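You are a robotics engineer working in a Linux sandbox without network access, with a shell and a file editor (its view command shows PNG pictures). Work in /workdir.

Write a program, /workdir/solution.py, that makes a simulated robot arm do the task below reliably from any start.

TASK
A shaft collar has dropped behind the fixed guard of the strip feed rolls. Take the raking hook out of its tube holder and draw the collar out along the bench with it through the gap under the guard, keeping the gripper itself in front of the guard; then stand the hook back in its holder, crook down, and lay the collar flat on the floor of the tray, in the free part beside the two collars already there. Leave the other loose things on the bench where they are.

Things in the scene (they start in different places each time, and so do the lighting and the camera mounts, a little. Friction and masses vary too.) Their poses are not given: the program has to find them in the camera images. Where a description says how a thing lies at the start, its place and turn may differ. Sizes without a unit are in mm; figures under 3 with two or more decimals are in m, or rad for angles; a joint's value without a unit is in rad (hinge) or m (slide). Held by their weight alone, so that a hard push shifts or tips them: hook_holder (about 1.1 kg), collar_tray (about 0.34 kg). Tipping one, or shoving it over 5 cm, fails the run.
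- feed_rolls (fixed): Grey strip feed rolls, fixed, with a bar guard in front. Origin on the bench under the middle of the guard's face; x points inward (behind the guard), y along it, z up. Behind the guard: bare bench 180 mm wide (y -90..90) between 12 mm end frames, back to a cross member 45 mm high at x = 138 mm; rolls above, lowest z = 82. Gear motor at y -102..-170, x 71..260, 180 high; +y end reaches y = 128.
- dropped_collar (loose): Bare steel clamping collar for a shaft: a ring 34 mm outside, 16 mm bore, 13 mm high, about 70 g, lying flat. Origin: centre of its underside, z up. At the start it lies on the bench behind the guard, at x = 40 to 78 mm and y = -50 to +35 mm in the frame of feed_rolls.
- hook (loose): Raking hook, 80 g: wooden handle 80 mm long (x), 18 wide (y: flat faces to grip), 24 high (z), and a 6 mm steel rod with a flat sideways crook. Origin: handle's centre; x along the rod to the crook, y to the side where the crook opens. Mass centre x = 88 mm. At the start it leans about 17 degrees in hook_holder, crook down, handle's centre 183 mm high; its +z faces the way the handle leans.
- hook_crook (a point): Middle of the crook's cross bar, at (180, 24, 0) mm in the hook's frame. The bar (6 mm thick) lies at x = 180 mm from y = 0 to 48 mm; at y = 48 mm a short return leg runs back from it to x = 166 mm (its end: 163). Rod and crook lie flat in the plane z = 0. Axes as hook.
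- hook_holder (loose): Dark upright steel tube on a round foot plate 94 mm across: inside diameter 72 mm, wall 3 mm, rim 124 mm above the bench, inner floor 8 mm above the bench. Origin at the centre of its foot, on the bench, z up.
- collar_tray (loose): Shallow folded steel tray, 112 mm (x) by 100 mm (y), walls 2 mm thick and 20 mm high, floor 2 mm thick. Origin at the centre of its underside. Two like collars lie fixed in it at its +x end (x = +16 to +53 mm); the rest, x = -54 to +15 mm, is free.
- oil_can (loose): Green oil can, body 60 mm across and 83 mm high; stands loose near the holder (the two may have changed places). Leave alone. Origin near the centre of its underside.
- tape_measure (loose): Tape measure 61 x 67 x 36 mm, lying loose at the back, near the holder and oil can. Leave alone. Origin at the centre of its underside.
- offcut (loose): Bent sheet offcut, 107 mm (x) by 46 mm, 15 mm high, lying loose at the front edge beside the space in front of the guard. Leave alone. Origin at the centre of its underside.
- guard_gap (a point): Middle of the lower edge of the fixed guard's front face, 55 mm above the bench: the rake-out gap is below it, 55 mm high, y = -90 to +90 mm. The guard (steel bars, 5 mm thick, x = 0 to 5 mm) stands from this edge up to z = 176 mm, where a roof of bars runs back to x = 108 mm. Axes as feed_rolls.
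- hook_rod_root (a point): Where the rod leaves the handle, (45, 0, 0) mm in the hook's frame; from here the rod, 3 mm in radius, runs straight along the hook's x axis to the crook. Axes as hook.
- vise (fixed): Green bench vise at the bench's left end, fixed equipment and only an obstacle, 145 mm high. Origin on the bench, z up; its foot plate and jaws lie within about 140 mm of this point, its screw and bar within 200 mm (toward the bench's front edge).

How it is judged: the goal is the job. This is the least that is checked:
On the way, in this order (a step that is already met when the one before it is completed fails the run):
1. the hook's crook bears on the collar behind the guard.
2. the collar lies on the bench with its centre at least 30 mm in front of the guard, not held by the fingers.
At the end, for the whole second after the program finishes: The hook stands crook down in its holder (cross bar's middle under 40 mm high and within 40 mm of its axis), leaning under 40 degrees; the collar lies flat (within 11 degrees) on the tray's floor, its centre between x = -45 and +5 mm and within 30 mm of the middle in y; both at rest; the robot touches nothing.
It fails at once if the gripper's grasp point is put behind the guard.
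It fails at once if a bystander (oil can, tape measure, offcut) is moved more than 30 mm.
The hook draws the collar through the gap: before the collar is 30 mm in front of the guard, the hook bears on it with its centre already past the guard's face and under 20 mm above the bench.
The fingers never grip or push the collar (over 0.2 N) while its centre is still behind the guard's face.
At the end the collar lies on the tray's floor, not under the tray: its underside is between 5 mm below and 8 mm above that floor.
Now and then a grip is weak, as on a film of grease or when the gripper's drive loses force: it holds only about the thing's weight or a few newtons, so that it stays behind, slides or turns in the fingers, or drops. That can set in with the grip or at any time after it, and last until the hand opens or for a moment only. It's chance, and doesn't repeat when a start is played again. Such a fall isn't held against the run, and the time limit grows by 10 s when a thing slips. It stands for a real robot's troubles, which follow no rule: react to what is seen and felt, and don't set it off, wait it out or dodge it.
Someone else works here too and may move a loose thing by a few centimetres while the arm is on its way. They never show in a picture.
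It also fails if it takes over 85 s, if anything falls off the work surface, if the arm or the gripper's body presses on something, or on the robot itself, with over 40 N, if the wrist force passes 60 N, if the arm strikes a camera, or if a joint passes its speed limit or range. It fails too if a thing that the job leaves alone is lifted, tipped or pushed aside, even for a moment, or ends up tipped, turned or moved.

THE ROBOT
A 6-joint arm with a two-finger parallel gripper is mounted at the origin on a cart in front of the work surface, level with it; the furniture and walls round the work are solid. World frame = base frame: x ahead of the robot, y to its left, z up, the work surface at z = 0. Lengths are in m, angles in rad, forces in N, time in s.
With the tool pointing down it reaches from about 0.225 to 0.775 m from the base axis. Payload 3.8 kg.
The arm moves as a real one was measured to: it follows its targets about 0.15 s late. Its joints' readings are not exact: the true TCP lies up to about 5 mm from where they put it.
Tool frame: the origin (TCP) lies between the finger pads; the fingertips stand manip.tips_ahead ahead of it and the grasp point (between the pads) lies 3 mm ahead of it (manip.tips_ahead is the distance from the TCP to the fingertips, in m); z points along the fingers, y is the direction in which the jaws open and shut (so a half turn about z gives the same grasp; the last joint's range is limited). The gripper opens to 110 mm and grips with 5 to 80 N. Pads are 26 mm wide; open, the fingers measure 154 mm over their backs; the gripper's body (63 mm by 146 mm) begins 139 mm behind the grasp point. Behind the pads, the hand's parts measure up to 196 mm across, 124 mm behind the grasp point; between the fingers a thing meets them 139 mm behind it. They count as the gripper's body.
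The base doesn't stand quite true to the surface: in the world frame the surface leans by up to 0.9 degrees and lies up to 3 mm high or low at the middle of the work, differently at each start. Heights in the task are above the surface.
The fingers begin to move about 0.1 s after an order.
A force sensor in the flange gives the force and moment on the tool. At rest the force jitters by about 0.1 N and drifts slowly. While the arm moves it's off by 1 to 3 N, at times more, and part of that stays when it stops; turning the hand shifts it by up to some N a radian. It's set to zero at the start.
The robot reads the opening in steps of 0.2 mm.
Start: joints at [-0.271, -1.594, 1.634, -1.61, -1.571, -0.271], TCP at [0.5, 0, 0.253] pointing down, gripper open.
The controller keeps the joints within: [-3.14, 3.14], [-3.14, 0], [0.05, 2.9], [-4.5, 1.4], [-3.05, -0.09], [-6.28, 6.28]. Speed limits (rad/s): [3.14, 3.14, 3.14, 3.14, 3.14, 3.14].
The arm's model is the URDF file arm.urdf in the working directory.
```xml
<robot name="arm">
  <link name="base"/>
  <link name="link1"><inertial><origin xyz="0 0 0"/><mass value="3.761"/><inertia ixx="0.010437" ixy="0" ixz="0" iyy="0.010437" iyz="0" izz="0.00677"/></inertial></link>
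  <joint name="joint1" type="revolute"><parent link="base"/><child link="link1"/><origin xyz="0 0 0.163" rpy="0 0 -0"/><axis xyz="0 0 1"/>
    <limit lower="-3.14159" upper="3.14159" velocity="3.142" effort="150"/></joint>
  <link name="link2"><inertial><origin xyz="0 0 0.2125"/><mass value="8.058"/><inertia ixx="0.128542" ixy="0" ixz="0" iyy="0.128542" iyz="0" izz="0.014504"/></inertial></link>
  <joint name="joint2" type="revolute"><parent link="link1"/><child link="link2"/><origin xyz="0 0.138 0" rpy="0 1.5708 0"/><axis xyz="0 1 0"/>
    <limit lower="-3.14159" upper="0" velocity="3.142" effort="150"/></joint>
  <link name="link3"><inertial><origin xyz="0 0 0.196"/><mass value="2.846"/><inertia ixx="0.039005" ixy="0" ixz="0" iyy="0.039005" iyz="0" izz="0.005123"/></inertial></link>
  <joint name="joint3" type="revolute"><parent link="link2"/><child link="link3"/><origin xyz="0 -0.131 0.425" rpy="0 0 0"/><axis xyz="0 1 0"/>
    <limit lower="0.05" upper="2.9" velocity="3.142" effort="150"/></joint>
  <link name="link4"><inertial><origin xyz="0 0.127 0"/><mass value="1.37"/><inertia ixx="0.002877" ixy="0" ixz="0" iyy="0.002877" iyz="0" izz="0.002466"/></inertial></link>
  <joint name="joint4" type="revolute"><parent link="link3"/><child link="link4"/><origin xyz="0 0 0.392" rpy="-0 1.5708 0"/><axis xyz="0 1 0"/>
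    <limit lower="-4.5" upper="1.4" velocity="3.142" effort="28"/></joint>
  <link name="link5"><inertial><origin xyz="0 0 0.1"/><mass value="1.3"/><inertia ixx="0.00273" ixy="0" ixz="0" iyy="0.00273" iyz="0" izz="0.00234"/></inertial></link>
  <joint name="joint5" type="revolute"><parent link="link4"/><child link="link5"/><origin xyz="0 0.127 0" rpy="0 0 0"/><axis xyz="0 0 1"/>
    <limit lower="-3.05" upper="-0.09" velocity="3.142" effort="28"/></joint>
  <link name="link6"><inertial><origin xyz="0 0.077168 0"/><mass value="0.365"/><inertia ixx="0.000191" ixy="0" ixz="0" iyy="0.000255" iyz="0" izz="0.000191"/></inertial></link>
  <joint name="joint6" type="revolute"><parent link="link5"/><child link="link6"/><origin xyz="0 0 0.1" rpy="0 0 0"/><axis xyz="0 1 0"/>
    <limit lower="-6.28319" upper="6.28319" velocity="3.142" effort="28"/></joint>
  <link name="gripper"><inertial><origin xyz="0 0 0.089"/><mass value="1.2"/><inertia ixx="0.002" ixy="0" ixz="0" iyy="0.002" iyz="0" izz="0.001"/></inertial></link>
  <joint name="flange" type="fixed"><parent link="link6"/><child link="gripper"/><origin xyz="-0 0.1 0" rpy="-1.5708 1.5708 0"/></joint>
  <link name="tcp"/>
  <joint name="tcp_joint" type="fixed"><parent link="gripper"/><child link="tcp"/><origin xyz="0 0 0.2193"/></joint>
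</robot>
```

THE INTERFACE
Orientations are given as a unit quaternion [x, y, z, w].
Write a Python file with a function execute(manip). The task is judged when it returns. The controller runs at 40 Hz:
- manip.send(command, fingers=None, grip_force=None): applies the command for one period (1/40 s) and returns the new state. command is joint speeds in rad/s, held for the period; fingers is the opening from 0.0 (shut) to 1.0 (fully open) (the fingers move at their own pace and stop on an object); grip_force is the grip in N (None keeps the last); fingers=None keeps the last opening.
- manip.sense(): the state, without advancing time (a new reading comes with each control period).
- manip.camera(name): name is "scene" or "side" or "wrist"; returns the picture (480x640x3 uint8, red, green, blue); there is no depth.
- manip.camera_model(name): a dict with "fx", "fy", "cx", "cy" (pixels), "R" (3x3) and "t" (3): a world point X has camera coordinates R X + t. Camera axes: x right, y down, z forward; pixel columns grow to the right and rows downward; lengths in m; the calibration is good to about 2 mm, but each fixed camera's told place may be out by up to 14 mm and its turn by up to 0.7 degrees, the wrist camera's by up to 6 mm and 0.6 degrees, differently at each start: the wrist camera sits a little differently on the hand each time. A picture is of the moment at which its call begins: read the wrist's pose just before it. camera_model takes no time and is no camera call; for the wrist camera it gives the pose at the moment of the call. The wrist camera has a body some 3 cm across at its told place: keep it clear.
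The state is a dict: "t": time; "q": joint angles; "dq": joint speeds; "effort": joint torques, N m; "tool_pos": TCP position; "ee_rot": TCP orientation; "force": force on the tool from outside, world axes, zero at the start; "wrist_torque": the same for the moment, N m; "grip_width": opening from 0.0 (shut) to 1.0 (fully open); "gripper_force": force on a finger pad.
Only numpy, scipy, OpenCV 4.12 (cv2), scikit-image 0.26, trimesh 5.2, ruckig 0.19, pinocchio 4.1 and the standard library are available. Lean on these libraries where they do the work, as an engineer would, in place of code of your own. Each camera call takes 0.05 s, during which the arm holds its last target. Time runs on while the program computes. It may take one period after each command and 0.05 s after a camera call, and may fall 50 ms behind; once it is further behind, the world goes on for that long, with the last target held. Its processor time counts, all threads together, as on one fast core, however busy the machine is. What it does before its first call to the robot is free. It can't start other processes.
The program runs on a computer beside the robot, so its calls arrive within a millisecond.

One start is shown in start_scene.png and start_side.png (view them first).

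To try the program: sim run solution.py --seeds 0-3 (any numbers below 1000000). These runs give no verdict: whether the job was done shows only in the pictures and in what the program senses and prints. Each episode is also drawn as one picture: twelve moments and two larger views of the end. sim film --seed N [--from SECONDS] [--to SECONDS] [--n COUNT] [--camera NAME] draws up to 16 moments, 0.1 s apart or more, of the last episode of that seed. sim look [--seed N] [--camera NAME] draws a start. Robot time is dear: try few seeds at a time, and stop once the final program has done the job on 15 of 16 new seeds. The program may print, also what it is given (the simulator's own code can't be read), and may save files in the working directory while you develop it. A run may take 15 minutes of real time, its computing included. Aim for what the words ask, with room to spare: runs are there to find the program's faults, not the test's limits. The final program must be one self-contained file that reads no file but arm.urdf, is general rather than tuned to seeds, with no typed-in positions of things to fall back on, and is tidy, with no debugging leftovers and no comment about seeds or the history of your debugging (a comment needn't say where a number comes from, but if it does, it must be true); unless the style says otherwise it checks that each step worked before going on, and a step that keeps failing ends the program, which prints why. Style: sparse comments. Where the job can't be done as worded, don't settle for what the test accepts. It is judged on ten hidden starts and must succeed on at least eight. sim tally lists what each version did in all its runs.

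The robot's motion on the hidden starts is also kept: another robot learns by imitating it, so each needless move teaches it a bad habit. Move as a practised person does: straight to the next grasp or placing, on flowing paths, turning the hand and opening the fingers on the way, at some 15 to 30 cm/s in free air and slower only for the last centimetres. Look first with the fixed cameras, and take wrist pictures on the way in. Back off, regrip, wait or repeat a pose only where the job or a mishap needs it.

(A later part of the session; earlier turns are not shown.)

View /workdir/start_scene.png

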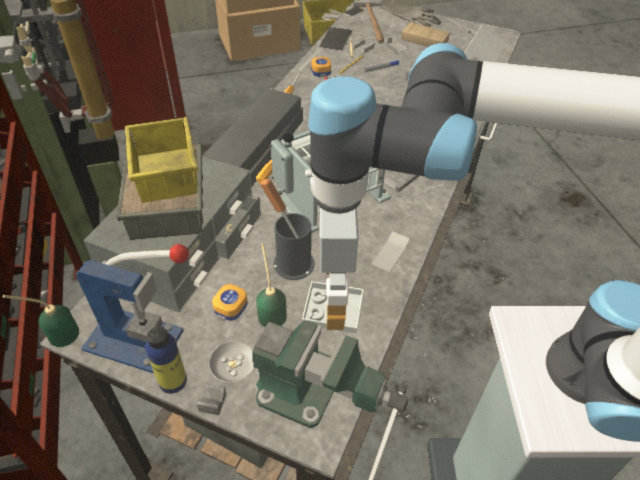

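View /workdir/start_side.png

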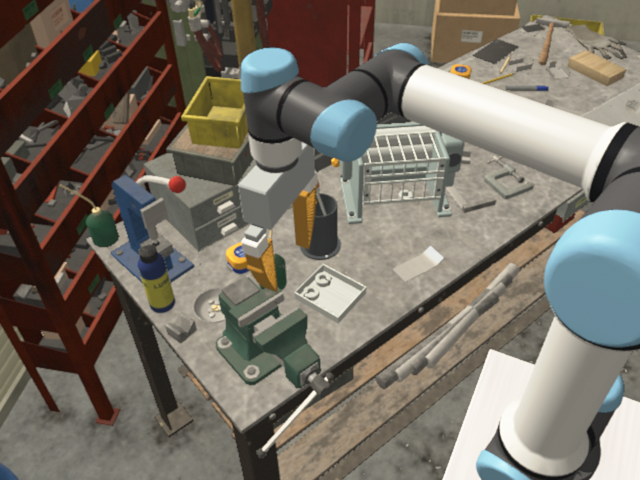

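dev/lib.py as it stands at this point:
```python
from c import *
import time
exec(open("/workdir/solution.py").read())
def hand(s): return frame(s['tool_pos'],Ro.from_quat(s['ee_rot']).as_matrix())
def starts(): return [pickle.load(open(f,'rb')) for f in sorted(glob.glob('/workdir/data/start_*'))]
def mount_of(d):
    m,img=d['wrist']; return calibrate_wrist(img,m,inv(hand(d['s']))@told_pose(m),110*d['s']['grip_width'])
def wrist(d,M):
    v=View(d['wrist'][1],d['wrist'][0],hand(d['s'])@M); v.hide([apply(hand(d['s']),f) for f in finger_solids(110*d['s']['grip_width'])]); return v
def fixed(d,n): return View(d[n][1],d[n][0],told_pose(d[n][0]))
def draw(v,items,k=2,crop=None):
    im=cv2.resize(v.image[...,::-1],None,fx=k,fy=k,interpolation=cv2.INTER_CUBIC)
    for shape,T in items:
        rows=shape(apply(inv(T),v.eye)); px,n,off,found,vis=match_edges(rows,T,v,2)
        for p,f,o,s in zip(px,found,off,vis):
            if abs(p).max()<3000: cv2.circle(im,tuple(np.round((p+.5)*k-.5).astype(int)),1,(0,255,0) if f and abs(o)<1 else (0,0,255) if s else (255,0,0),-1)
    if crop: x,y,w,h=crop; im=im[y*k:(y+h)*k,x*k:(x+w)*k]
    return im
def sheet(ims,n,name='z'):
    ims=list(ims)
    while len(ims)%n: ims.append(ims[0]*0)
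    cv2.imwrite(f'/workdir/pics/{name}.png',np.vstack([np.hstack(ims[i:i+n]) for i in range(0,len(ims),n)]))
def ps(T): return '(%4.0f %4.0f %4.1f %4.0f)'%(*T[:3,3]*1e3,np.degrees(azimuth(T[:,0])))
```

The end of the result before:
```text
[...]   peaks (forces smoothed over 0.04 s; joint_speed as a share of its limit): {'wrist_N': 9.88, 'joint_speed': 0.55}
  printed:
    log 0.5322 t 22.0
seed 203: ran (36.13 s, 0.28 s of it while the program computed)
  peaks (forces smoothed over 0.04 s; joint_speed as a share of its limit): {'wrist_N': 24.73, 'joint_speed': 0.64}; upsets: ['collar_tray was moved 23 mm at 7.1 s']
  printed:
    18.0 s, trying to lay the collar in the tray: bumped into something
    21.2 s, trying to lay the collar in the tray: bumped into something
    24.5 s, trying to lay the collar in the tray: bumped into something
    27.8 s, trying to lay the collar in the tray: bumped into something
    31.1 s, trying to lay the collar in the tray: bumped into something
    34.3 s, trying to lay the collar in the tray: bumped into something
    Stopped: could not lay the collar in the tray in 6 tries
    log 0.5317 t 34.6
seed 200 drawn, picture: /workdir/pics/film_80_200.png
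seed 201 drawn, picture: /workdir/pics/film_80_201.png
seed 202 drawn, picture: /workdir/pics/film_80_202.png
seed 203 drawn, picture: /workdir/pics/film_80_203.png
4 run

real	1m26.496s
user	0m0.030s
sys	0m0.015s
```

```bash
cd /workdir/dev && python show.py 0.5317 10 22; cat show.py
```

View /workdir/pics/film_80_203.png

View /workdir/pics/z.png

```text
 0.00- 0.00 move (([ 590., -271.,  266.]), ([105., -18.,  -5.]), (0.0))
 0.00- 1.21 survey None
 0.00       fit calibrate_wrist (   1   -0  4.0    0) q=1.00
 0.00       fit find_holder ( 591 -248 -0.2    0) q=0.97
 0.00       fit find_standing_hook ( 590 -300 181.2  115) q=1.00
10.58-10.58 move (([ 385., -199.,  110.]), ([-57.,  31.,  -0.]), (0.0))
11.08-11.08 see_hook_in_hand (([-1. ,  0. , -2.9]), (37.5), ([-110.6,  -24.5,  139.9]))
11.08-15.38 stow_hook None
11.08-15.38 put_hook_back None
11.08       fit see_hook_in_hand ( 384 -196 86.3  -57) q=0.71
11.08       fit see_collar ( 447 -337 -2.0    0) q=0.96
11.16-11.23 travel 485
11.23-11.23 move (([ 584., -190.,  330.]), ([-72., -25.,  -0.]), ([ 0.,  0., 80.]))
12.13-12.13 see_hook_in_hand (([-0.9,  0. , -2.6]), (39.5), ([-115.3,  -24.6,  136.3]))
12.13       fit see_hook_in_hand ( 474 -196 286.5  -63) q=0.88
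12.21       fit find_holder ( 578 -237  2.6    0) q=0.94
12.23       fit see_flat ( 465 -148 -2.8  -33) q=0.14
12.26       fit see_flat ( 512 -173 -2.8  -34) q=0.19
12.91-12.91 see_hook_in_hand (([-0.8,  0. , -2.1]), (39.4), ([-115.2,  -24.1,  136.8]))
12.91       fit see_hook_in_hand ( 582 -190 334.0  -71) q=0.92
13.01-13.01 move (([ 590., -194.,  205.]), ([-72., -26.,  -0.]), (0.0))
13.01-13.01 move (([ 591., -196.,  188.]), ([-72., -26.,  -0.]), (0.0))
13.01       fit find_holder ( 579 -237  1.4    0) q=0.95
14.91-14.91 move (([ 601., -228.,  255.]), ([-72., -26.,  -0.]), (0.0))
15.38-15.38 move (([ 446., -334.,  123.]), ([-67.,   7.,   0.]), ([ 0.,  0., 25.]))
15.38-15.38 travel 637
15.38-15.38 move (([ 446., -334.,   53.]), ([-67.,   7.,   0.]), (0.0))
15.38-17.96 take_collar EXC Mishap('bumped into something')
15.38-17.96 put_collar_away EXC Mishap('bumped into something')
16.98-16.98 move (([ 442., -330.,   23.]), ([-67.,   7.,   0.]), (0.0))
16.98       fit see_collar ( 443 -333 -2.0   -0) q=0.94
17.93-17.93 halt [ 442.  -330.5   27. ]
17.93-17.96 grip EXC Mishap('bumped into something')
17.96-17.96 halt [ 442.1 -330.7   26.2]
18.26-19.66 recover_collar None
18.48-18.48 move (([ 442., -331.,  110.]), ([-67.,   7.,  -0.]), (0.0))
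19.56       fit see_flat ( 462 -153 -2.8  -33) q=0.44
19.66-21.23 take_collar EXC Mishap('bumped into something')
19.66-21.23 put_collar_away EXC Mishap('bumped into something')
19.66       fit see_flat ( 446 -131 -2.8  -33) q=0.15
19.66       fit see_collar ( 443 -333 -2.0    0) q=0.87
19.68-19.68 move (([ 442., -330.,  123.]), ([-67.,   7.,   0.]), ([0., 0., 0.]))
19.68-19.68 travel 764
19.68-19.68 move (([ 442., -330.,   53.]), ([-67.,   7.,   0.]), (0.0))
20.26-20.26 move (([ 442., -330.,   23.]), ([-67.,   7.,   0.]), (0.0))
20.26       fit see_collar ( 443 -333 -2.0    0) q=0.87
21.21-21.21 halt [ 442.  -330.2   27. ]
21.21-21.23 grip EXC Mishap('bumped into something')
21.23-21.23 halt [ 442.1 -330.3   26.2]
21.53-22.93 recover_collar None
21.76-21.76 move (([ 442., -330.,  110.]), ([-67.,   7.,  -0.]), (0.0))
from lib import *
import sys
L=pickle.load(open('/workdir/data/run_%s.pkl'%sys.argv[1],'rb'))
t0,t1=(float(sys.argv[2]),float(sys.argv[3])) if len(sys.argv)>3 else (0.01,999)
rows=[(e[0],'%5.2f-%5.2f %s %s'%e) for e in L['ev']]+[(f[0],'%5.2f       fit %s %s q=%.2f'%(f[0],f[1],ps(f[2]),f[3])) for f in L['fits'] if f[1]!='see_hook_in_hand' or len(f[4][0][4])>30]
for r in sorted(rows,key=lambda r:r[0]):
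    if r[0]==0 or t0<=r[0]<=t1: print(r[1].replace('array','').replace('np.float64',''))
ims={}
for t,im,m,pose,op in L.get('looks',[]):
    if t0<=t<=t1: ims[pose.tobytes()]=[t,View(im,m,pose),[]]
for t,c,T,q,vs in L['fits']:
    for im,m,pose,blind,rows in vs:
        if t0<=t<=t1:
            e=ims.setdefault(pose.tobytes()+(b'' if m['fx']<500 else im[::40,::40].tobytes()),[t,View(im,m,pose),[]]); e[1].blind=blind if not e[2] else e[1].blind; e[2].append(((lambda e,r=rows:r),T))
out=[]
for t,v,items in sorted(ims.values(),key=lambda e:e[0]):
    o=draw(v,items,1); cv2.putText(o,'%.1f'%t,(5,20),0,.7,(0,255,255),2); out.append(o)
sheet(out[:15],3)
```

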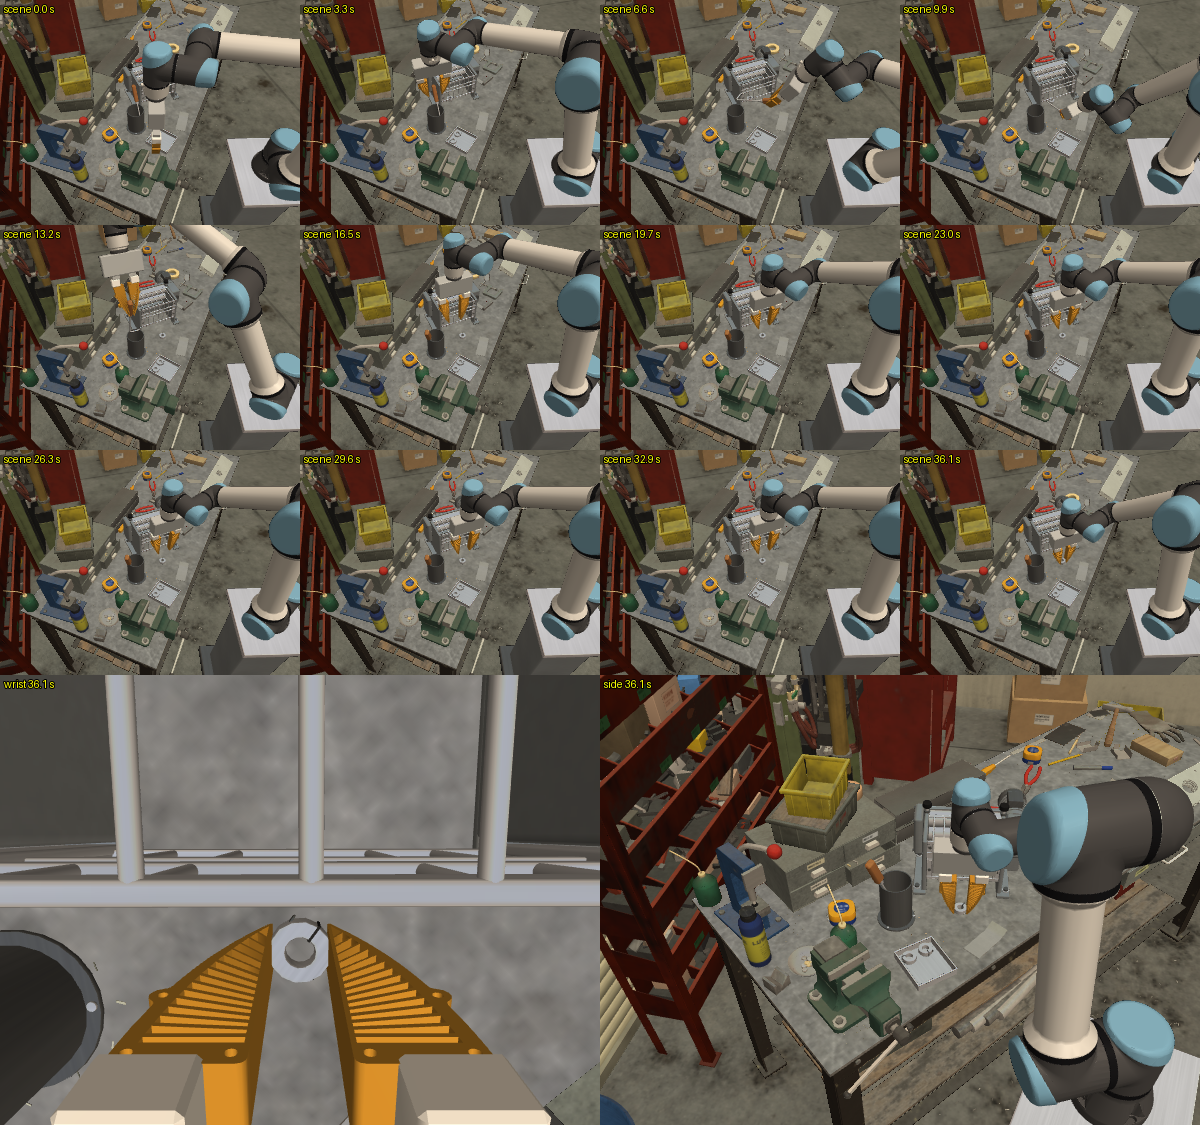

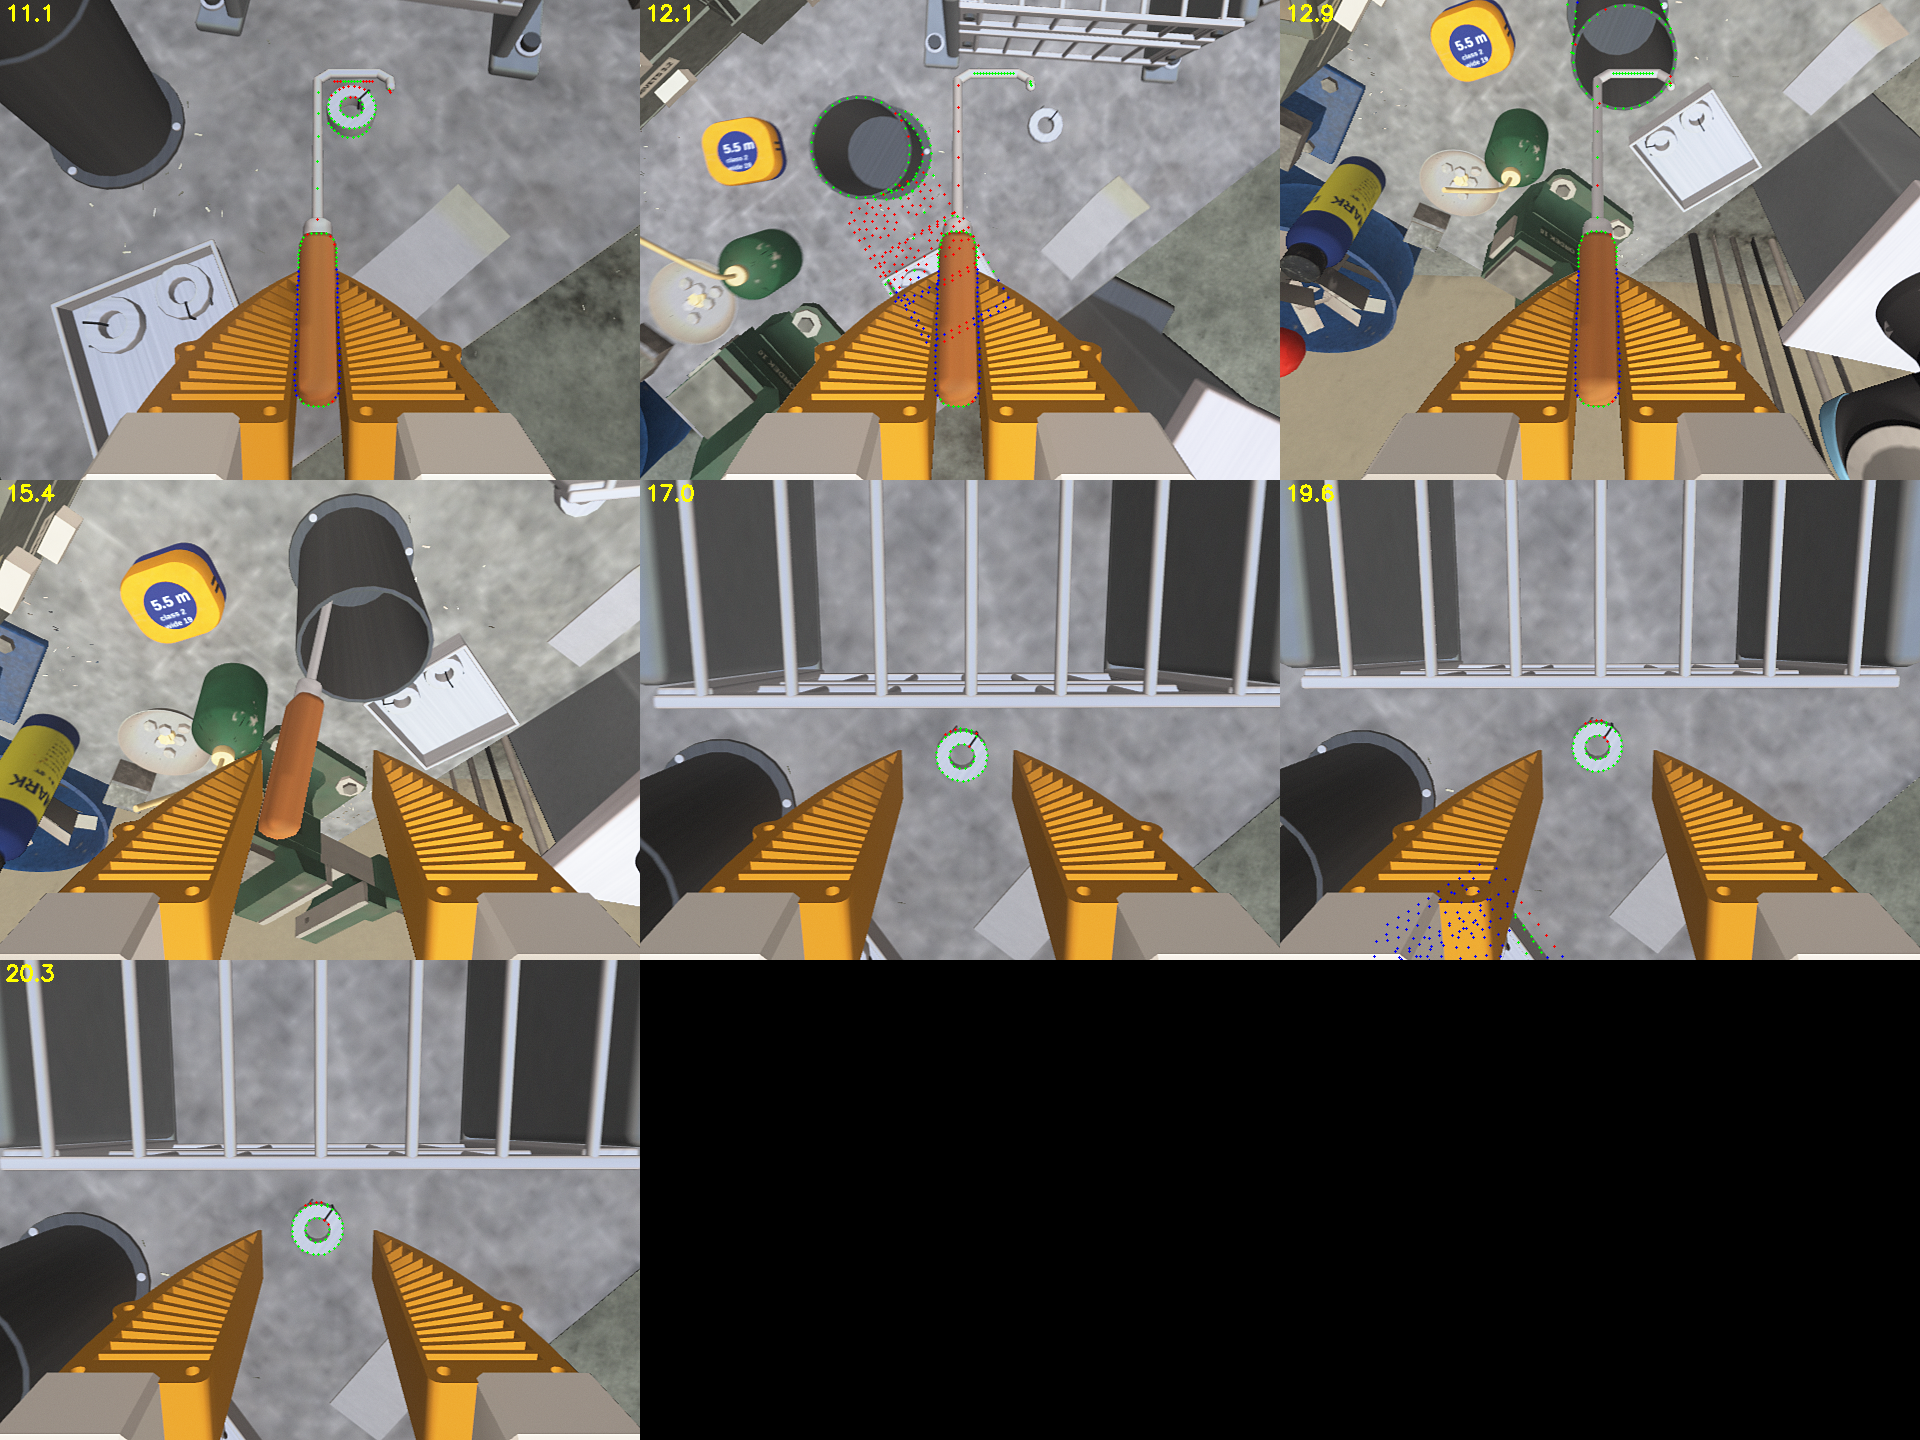

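```bash
cd /workdir/dev && python show.py 0.5317 0 11 | grep -v move; python - <<'E'
from lib import *
L=pickle.load(open('/workdir/data/run_0.5317.pkl','rb'))
for s,p,f in L['steps']:
    if 17.6<s['t']<18.4 or 9<s['t']<10.8: print('%.2f'%s['t'],np.round(np.array(s['tool_pos'])*1e3,1),np.round(p[:3]*1e3,1),np.round(s['force'],1),np.round(s['wrist_torque'],2),round(s['grip_width']*110,1))
print(np.round(L['mount'][0],4))
E
```

View /workdir/pics/z.png

```text
 0.00- 1.21 survey None
 0.00       fit calibrate_wrist (   1   -0  4.0    0) q=1.00
 0.00       fit find_holder ( 591 -248 -0.2    0) q=0.97
 0.00       fit find_standing_hook ( 590 -300 181.2  115) q=1.00
 0.63       fit survey_bench ( 452 -157  0.2  -36) q=0.62
 0.71       fit survey_bench ( 463 -152  2.3  -34) q=0.77
 0.81       fit <genexpr> ( 464 -386 -0.4  -69) q=0.68
 0.86       fit <genexpr> ( 361   87 -0.1  -35) q=0.17
 1.11       fit <genexpr> ( 352 -268 -0.9 -108) q=0.97
 1.11       fit <genexpr> ( 355 -257 -0.8   73) q=0.71
 1.13       fit <genexpr> ( 454 -182 -0.6  -35) q=0.46
 1.13       fit <genexpr> ( 348 -280 -0.9   74) q=0.64
 1.18       fit find_collar ( 506 -427 -0.2  -69) q=0.75
 1.18       fit find_oil_can ( 639  -93  0.1    0) q=0.65
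 1.21- 3.76 take_hook None
 1.81       fit find_holder ( 577 -241  1.0    0) q=0.82
 1.93       fit find_standing_hook ( 577 -298 176.0  112) q=0.95
 2.56       fit find_holder ( 576 -240  1.9    0) q=0.95
 2.66       fit find_standing_hook ( 576 -295 176.1  112) q=0.91
 2.68       fit find_oil_can ( 774 -184  2.0    0) q=0.15
 3.46- 3.76 grip 15.690678733031676
 3.76- 3.83 plan_rake ((-0.06, (6.938893903907228e-18), 0), (0.17453292519943295))
 3.76-11.08 rake None
 3.83- 3.88 travel 262
 4.86- 4.86 see_hook_in_hand (([-0.2,  0. , -0.9]), (38.2), ([-111.3,  -24.3,  140.6]))
 4.86       fit see_hook_in_hand ( 580 -316 316.5  111) q=0.90
 5.98- 5.98 see_hook_in_hand (([-0.3, -0. , -1.4]), (38.1), ([-111.3,  -24.5,  140.2]))
 5.98       fit see_hook_in_hand ( 480 -227 265.2   27) q=0.81
 7.08- 7.08 see_hook_in_hand (([-0.4, -0. , -1.6]), (38.2), ([-111.7,  -24.7,  139.7]))
 7.08       fit see_hook_in_hand ( 398 -188 194.8  -57) q=0.94
 7.18- 7.26 plan_rake ((-0.06, (6.938893903907228e-18), 0), (0.17453292519943295))
 7.18       fit see_rolls ( 466 -387 -1.8  -67) q=0.78
 7.18       fit see_flat ( 350 -269 -2.5 -107) q=0.94
 7.18       fit see_collar ( 508 -427 -1.5    0) q=1.00
 7.83- 7.83 see_hook_in_hand (([-0.5, -0.1, -1.8]), (38.1), ([-111.6,  -24.6,  139.7]))
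 7.83       fit see_hook_in_hand ( 397 -200 83.4  -57) q=0.94
 8.63       fit see_collar ( 509 -427 -1.5    0) q=0.85
9.01 [ 453.  -288.1   56.6] [ 454.5 -290.2   56.4] [ 0.3  1.2 -1.9] [ 1.54  0.99 -0.03] 15.7
9.03 [ 453.4 -288.5   56.5] [ 454.7 -290.5   56.3] [ 0.1  1.2 -1.8] [ 1.57  1.04 -0.03] 15.7
9.06 [ 453.6 -288.9   56.3] [ 454.9 -290.8   56.1] [ 0.1  1.7 -1.7] [ 1.59  1.04 -0.03] 15.7
9.08 [ 453.8 -289.3   56.2] [ 455.1 -291.1   56. ] [ 0.2  1.6 -1.8] [ 1.61  1.06 -0.03] 15.7
9.11 [ 454.  -289.5   56. ] [ 455.4 -291.5   55.8] [-0.   1.4 -1.8] [ 1.6   1.06 -0.04] 15.7
9.13 [ 454.2 -289.9   55.8] [ 455.6 -291.9   55.6] [-0.6  1.9 -2.2] [ 1.59  1.04 -0.04] 15.7
9.16 [ 454.5 -290.2   55.7] [ 455.8 -292.2   55.4] [-0.3  1.5 -2.3] [ 1.57  1.03 -0.04] 15.7
9.18 [ 454.8 -290.5   55.5] [ 456.1 -292.6   55.3] [-0.4  1.1 -2.4] [ 1.55  1.01 -0.03] 15.7
9.21 [ 455.  -290.9   55.4] [ 456.3 -292.9   55.1] [ 0.1  1.3 -2.2] [ 1.53  1.01 -0.04] 15.7
9.23 [ 455.3 -291.3   55.3] [ 456.4 -293.1   55. ] [ 0.1  1.6 -2.3] [ 1.5   0.99 -0.04] 15.7
9.26 [ 455.5 -291.7   55.2] [ 456.6 -293.3   54.9] [-0.2  1.4 -2.4] [ 1.46  0.96 -0.04] 15.7
9.28 [ 455.8 -292.    55.1] [ 456.6 -293.5   54.9] [-0.2  1.9 -2.4] [ 1.34  0.9  -0.02] 15.7
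9.31 [ 456.1 -292.5   55.2] [ 456.7 -293.6   54.8] [0.  1.5 1.1] [ 0.51  0.5  -0.07] 15.7
9.33 [ 456.4 -292.9   55.4] [ 456.7 -293.6   54.8] [0.3 1.9 1.8] [ 0.43  0.44 -0.07] 15.7
9.36 [ 456.6 -293.3   55.5] [ 456.7 -293.6   54.8] [-0.1  1.5  2.1] [ 0.36  0.4  -0.06] 15.7
9.38 [ 456.8 -293.5   55.6] [ 456.7 -293.5   54.8] [0.1 2.2 2.5] [ 0.32  0.38 -0.05] 15.7
9.41 [ 456.9 -293.7   55.7] [ 456.5 -293.3   54.8] [-0.   1.9  2.5] [ 0.29  0.36 -0.04] 15.7
9.43 [ 456.9 -293.8   55.7] [ 456.2 -293.    54.9] [-0.   2.   2.9] [ 0.27  0.33 -0.03] 15.7
9.46 [ 456.9 -293.8   55.7] [ 455.7 -292.3   54.9] [0.1 1.7 2.8] [ 0.22  0.29 -0.01] 15.7
9.48 [ 456.9 -293.8   55.7] [ 455.  -291.3   55. ] [1.  0.6 2.7] [-0.06  0.13 -0.  ] 15.7
9.51 [ 456.7 -293.6   55.7] [ 454.  -290.    55.2] [1.  0.4 2.5] [-0.08  0.11  0.  ] 15.7
9.53 [ 456.5 -293.3   55.7] [ 452.8 -288.4   55.3] [0.8 0.5 2. ] [-0.12  0.09  0.  ] 15.7
9.56 [ 456.1 -292.7   55.8] [ 451.3 -286.5   55.5] [1.1 0.3 2.2] [-0.13  0.07  0.01] 15.7
9.58 [ 455.4 -291.9   55.7] [ 449.8 -284.3   55.7] [ 0.9 -0.1  2.2] [-0.14  0.09 -0.01] 15.7
9.61 [ 454.7 -291.    55.9] [ 448.1 -282.1   56. ] [ 1.4 -0.4  1.5] [-0.2   0.05 -0.  ] 15.7
9.63 [ 453.7 -289.8   56. ] [ 446.3 -279.7   56.2] [ 1.  -0.5  2.2] [-0.23  0.04 -0.  ] 15.7
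9.66 [ 452.6 -288.3   56.1] [ 444.5 -277.4   56.4] [0.6 0.  1.9] [-0.23  0.02  0.  ] 15.7
9.68 [ 451.4 -286.6   56.3] [ 442.8 -275.    56.7] [ 0.8 -0.3  2.3] [-0.24  0.02 -0.  ] 15.7
9.71 [ 450.  -284.7   56.5] [ 441.  -272.7   56.9] [1.5 0.2 1.8] [-0.22  0.05 -0.  ] 15.7
9.73 [ 448.5 -282.7   56.7] [ 439.2 -270.3   57.1] [ 1.6 -0.1  2.5] [-0.21  0.05 -0.  ] 15.7
9.76 [ 446.9 -280.6   56.9] [ 437.5 -268.    57.4] [ 2.1 -0.4  2. ] [-0.19  0.07  0.  ] 15.7
9.78 [ 445.3 -278.4   57.1] [ 435.7 -265.6   57.6] [ 2.8 -0.9  0.6] [-0.29 -0.01  0.01] 15.7
9.81 [ 443.6 -276.2   57.4] [ 433.9 -263.3   57.8] [1.6 0.4 1.1] [-0.11  0.1   0.01] 15.7
9.83 [ 441.9 -273.9   57.6] [ 432.2 -260.9   58.1] [ 2.  -0.5  1.1] [-0.14  0.09 -0.  ] 15.7
9.86 [ 440.2 -271.6   57.8] [ 430.4 -258.5   58.3] [ 1.5 -0.4  1.3] [-0.14  0.1  -0.01] 15.7
9.88 [ 438.5 -269.3   58.1] [ 428.7 -256.2   58.6] [ 1.1 -0.1  1.4] [-0.11  0.11 -0.01] 15.7
9.91 [ 436.8 -267.    58.3] [ 426.9 -253.8   58.8] [1.8 0.3 1.7] [-0.09  0.13 -0.01] 15.7
9.93 [ 435.  -264.6   58.5] [ 425.1 -251.5   59. ] [1.2 0.1 1.3] [-0.08  0.13 -0.01] 15.7
9.96 [ 433.3 -262.3   58.8] [ 423.4 -249.1   59.3] [ 1.1 -0.2  1.2] [-0.07  0.13 -0.01] 15.7
9.98 [ 431.5 -259.9   59. ] [ 421.6 -246.8   59.5] [ 1.6 -0.6  2. ] [-0.04  0.13  0.01] 15.7
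10.01 [ 429.7 -257.6   59.2] [ 419.8 -244.4   59.7] [ 1.6 -0.4  1.7] [-0.04  0.14  0.  ] 15.7
10.03 [ 428.  -255.2   59.5] [ 418.1 -242.1   60. ] [ 0.9 -0.2  2. ] [-0.01  0.14  0.01] 15.7
10.06 [ 426.2 -252.9   59.7] [ 416.3 -239.7   60.2] [ 1.  -0.2  1.5] [-0.01  0.15  0.01] 15.7
10.08 [ 424.4 -250.5   59.9] [ 414.5 -237.4   60.5] [ 1.  -0.2  1.1] [-0.01  0.17 -0.01] 15.7
10.11 [ 422.7 -248.2   60.1] [ 412.8 -235.    60.7] [ 0.9 -0.2  0.8] [ 0.    0.17 -0.  ] 15.7
10.13 [ 420.9 -245.8   60.4] [ 411.  -232.6   60.9] [1.2 0.4 1.3] [0.02 0.17 0.01] 15.7
10.16 [ 419.2 -243.4   60.6] [ 409.2 -230.3   61.2] [0.9 0.5 1.2] [0.04 0.17 0.  ] 15.7
10.18 [ 417.4 -241.1   60.8] [ 407.5 -227.9   61.4] [1.  0.1 1. ] [ 0.03  0.18 -0.01] 15.7
10.21 [ 415.6 -238.7   61.1] [ 405.7 -225.6   61.6] [ 1.2 -0.4  0.3] [0.05 0.18 0.01] 15.7
10.23 [ 413.8 -236.4   61.3] [ 403.9 -223.2   61.9] [ 1.4 -0.9  0.4] [0.06 0.18 0.  ] 15.7
10.26 [ 412.1 -234.    61.5] [ 402.2 -220.9   62.1] [ 1.1 -0.6  1.7] [ 0.07  0.21 -0.  ] 15.7
10.28 [ 410.3 -231.6   61.7] [ 400.4 -218.5   62.3] [ 0.4 -0.6  1.2] [0.08 0.2  0.  ] 15.7
10.31 [ 408.5 -229.3   62. ] [ 398.6 -216.2   62.6] [0.5 0.2 1.1] [ 0.09  0.2  -0.  ] 15.7
10.33 [ 406.8 -227.    62.2] [ 396.9 -213.8   62.8] [ 0.8 -0.3  1.3] [ 0.1  0.2 -0. ] 15.7
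10.36 [ 405.  -224.6   62.4] [ 395.1 -211.5   63.1] [ 0.2 -0.3  1.1] [0.11 0.23 0.01] 15.7
10.38 [ 403.2 -222.2   62.7] [ 393.3 -209.1   63.3] [ 0.9 -0.2  1.1] [ 0.11  0.22 -0.  ] 15.7
10.41 [ 401.5 -219.8   62.9] [ 391.6 -206.8   63.5] [ 0.5 -0.4  1.1] [0.13 0.22 0.  ] 15.7
10.43 [ 399.7 -217.5   63.1] [ 389.9 -204.5   63.8] [-0.2 -0.5  1.8] [ 0.13  0.24 -0.  ] 15.7
10.46 [ 397.9 -215.1   63.4] [ 388.3 -202.4   64. ] [0.  0.6 1.3] [ 0.15  0.23 -0.  ] 15.7
10.48 [ 396.2 -212.8   63.6] [ 386.9 -200.5   64.2] [0.5 0.7 1. ] [ 0.17  0.25 -0.01] 15.7
10.51 [ 394.4 -210.5   63.8] [ 385.6 -198.8   64.3] [0.2 0.9 0.8] [ 0.19  0.26 -0.01] 15.7
10.53 [ 392.8 -208.3   64. ] [ 384.6 -197.5   64.5] [0.6 1.  0.4] [ 0.22  0.28 -0.  ] 15.7
10.56 [ 391.2 -206.1   64.2] [ 383.9 -196.5   64.6] [0.9 0.9 0.2] [0.26 0.3  0.  ] 15.7
10.58 [ 389.7 -204.2   64.4] [ 383.4 -195.9   64.6] [0.3 1.2 0.6] [0.29 0.33 0.  ] 15.7
10.61 [ 388.4 -202.4   64.6] [ 383.1 -195.5   64.7] [-0.   0.6  0.8] [0.32 0.34 0.  ] 15.7
10.63 [ 387.3 -200.8   64.7] [ 383.  -195.3   64.7] [0.  0.9 0.4] [ 0.35  0.36 -0.  ] 15.7
10.66 [ 386.3 -199.6   64.8] [ 382.9 -195.2   64.7] [0.1 1.1 0.2] [ 0.36  0.37 -0.01] 15.7
10.68 [ 385.5 -198.5   64.9] [ 382.9 -195.2   64.8] [0.2 1.1 0.4] [ 0.36  0.36 -0.  ] 15.7
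10.71 [ 384.9 -197.7   65.1] [ 382.9 -195.2   65. ] [0.4 1.3 0.7] [ 0.37  0.36 -0.  ] 15.7
10.73 [ 384.5 -197.1   65.1] [ 382.9 -195.3   65.5] [0.3 1.2 1.1] [0.35 0.34 0.  ] 15.7
10.76 [ 384.1 -196.6   65.2] [ 383.  -195.3   66.2] [0.7 1.  0.5] [ 0.33  0.34 -0.  ] 15.7
10.78 [ 383.8 -196.3   65.3] [ 383.  -195.4   67.4] [0.7 0.3 0.3] [0.4  0.37 0.  ] 15.7
17.61 [ 442.  -330.6   47.4] [ 442.  -330.4   38.7] [-0.1  2.5  0. ] [ 0.2   0.13 -0.05] 55.9
17.63 [ 442.  -330.5   45.9] [ 442.  -330.4   37. ] [-0.   3.  -0.7] [ 0.21  0.13 -0.05] 55.9
17.66 [ 442.  -330.5   44.2] [ 442.  -330.4   35.3] [-0.1  2.3 -0.4] [ 0.21  0.11 -0.05] 55.9
17.68 [ 442.  -330.5   42.6] [ 442.  -330.4   33.6] [ 0.2  2.6 -0. ] [ 0.2   0.13 -0.06] 55.9
17.71 [ 442.  -330.5   41. ] [ 442.  -330.4   31.9] [0.4 2.4 0.2] [ 0.21  0.12 -0.05] 55.9
17.73 [ 442.  -330.5   39.3] [ 442.  -330.4   30.2] [0.6 2.8 0.6] [ 0.21  0.13 -0.04] 55.9
17.76 [ 442.  -330.5   37.7] [ 442.  -330.4   28.5] [0.6 2.6 0.8] [ 0.22  0.13 -0.05] 55.9
17.78 [ 442.  -330.5   36. ] [ 442.  -330.4   26.9] [0.4 2.1 0.2] [ 0.21  0.12 -0.04] 55.9
17.81 [ 442.  -330.5   34.3] [ 442.  -330.4   25.6] [-0.1  2.2  0.2] [ 0.22  0.13 -0.05] 55.9
17.83 [ 442.  -330.4   32.6] [ 442.  -330.4   24.5] [-0.3  2.3  0.1] [ 0.22  0.12 -0.05] 55.9
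17.86 [ 442.  -330.4   31. ] [ 442.  -330.4   23.7] [-0.   2.9 -0.1] [ 0.21  0.12 -0.05] 55.9
17.88 [ 441.9 -330.4   29.4] [ 442.  -330.4   23.2] [-0.3  2.8 -0.4] [ 0.21  0.12 -0.05] 55.9
17.91 [ 442.  -330.4   28.1] [ 442.  -330.4   23. ] [-0.3  3.1 -0.2] [ 0.22  0.12 -0.06] 55.9
17.93 [ 442.  -330.5   27. ] [ 442.  -330.4   22.9] [-0.6  3.3  7.2] [ 0.22  0.2  -0.06] 55.9
17.96 [ 442.1 -330.7   26.2] [ 442.  -330.5   25.5] [-3.3  6.7 18.3] [ 1.05  1.03 -0.1 ] 55.9
17.98 [ 442.2 -330.8   25.8] [ 442.1 -330.6   25.7] [-6.2 10.2 26. ] [ 1.95  1.92 -0.17] 55.9
18.01 [ 442.2 -330.8   25.8] [ 442.1 -330.7   25.8] [-7.1 10.7 26.6] [ 2.14  2.13 -0.18] 55.9
18.03 [ 442.3 -330.9   26. ] [ 442.1 -330.7   25.8] [-6.4 10.1 23.1] [ 2.02  2.02 -0.17] 55.9
18.06 [ 442.4 -330.9   26.2] [ 442.1 -330.7   25.8] [-0.5  4.8 17.8] [ 0.33  0.14 -0.05] 53.0
18.08 [ 442.7 -331.2   26.5] [ 442.1 -330.7   25.8] [ 0.2  3.1 13.8] [-0.09  0.01 -0.06] 47.1
18.11 [ 442.7 -331.3   26.6] [ 442.1 -330.7   25.8] [-0.2  2.9 11.3] [-0.13  0.01 -0.07] 39.1
18.13 [ 442.7 -331.3   26.7] [ 442.1 -330.7   25.8] [ 0.2  2.9 10.9] [-0.1  -0.03 -0.06] 30.3
18.16 [ 442.7 -331.3   26.7] [ 442.1 -330.7   25.8] [0.1 2.8 9.8] [-0.15 -0.05 -0.06] 30.3
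18.18 [ 442.7 -331.3   26.7] [ 442.1 -330.7   25.8] [0.2 2.6 9.8] [-0.16 -0.09 -0.06] 30.3
18.21 [ 442.7 -331.3   26.7] [ 442.1 -330.7   25.8] [0.  2.3 9.4] [-0.17 -0.1  -0.06] 30.3
18.23 [ 442.7 -331.3   26.7] [ 442.1 -330.7   25.8] [0.  2.6 9.3] [-0.17 -0.12 -0.06] 30.3
18.26 [ 442.7 -331.3   26.7] [ 442.1 -330.7   25.8] [0.  2.8 9.3] [-0.18 -0.12 -0.05] 30.3
18.28 [ 442.7 -331.3   26.7] [ 442.1 -330.7   25.8] [0.5 2.4 9.4] [-0.18 -0.11 -0.05] 30.3
18.31 [ 442.7 -331.3   26.7] [ 442.1 -330.7   25.8] [-0.   2.6  9.3] [-0.19 -0.13 -0.05] 30.3
18.33 [ 442.7 -331.3   26.7] [ 442.1 -330.7   25.8] [0.2 2.5 9.4] [-0.18 -0.12 -0.05] 30.3
18.36 [ 442.7 -331.3   26.8] [ 442.1 -330.7   25.8] [0.2 2.8 9.2] [-0.18 -0.13 -0.06] 30.3
18.38 [ 442.7 -331.3   26.7] [ 442.1 -330.7   25.8] [-0.2  3.   9.6] [-0.08  0.   -0.06] 33.1
[[-1.200e-03  9.661e-01  2.581e-01 -8.660e-02]
 [-1.000e+00 -8.000e-04 -1.800e-03  4.000e-04]
 [-1.600e-03 -2.581e-01  9.661e-01 -2.030e-01]
 [ 0.000e+00  0.000e+00  0.000e+00  1.000e+00]]
```

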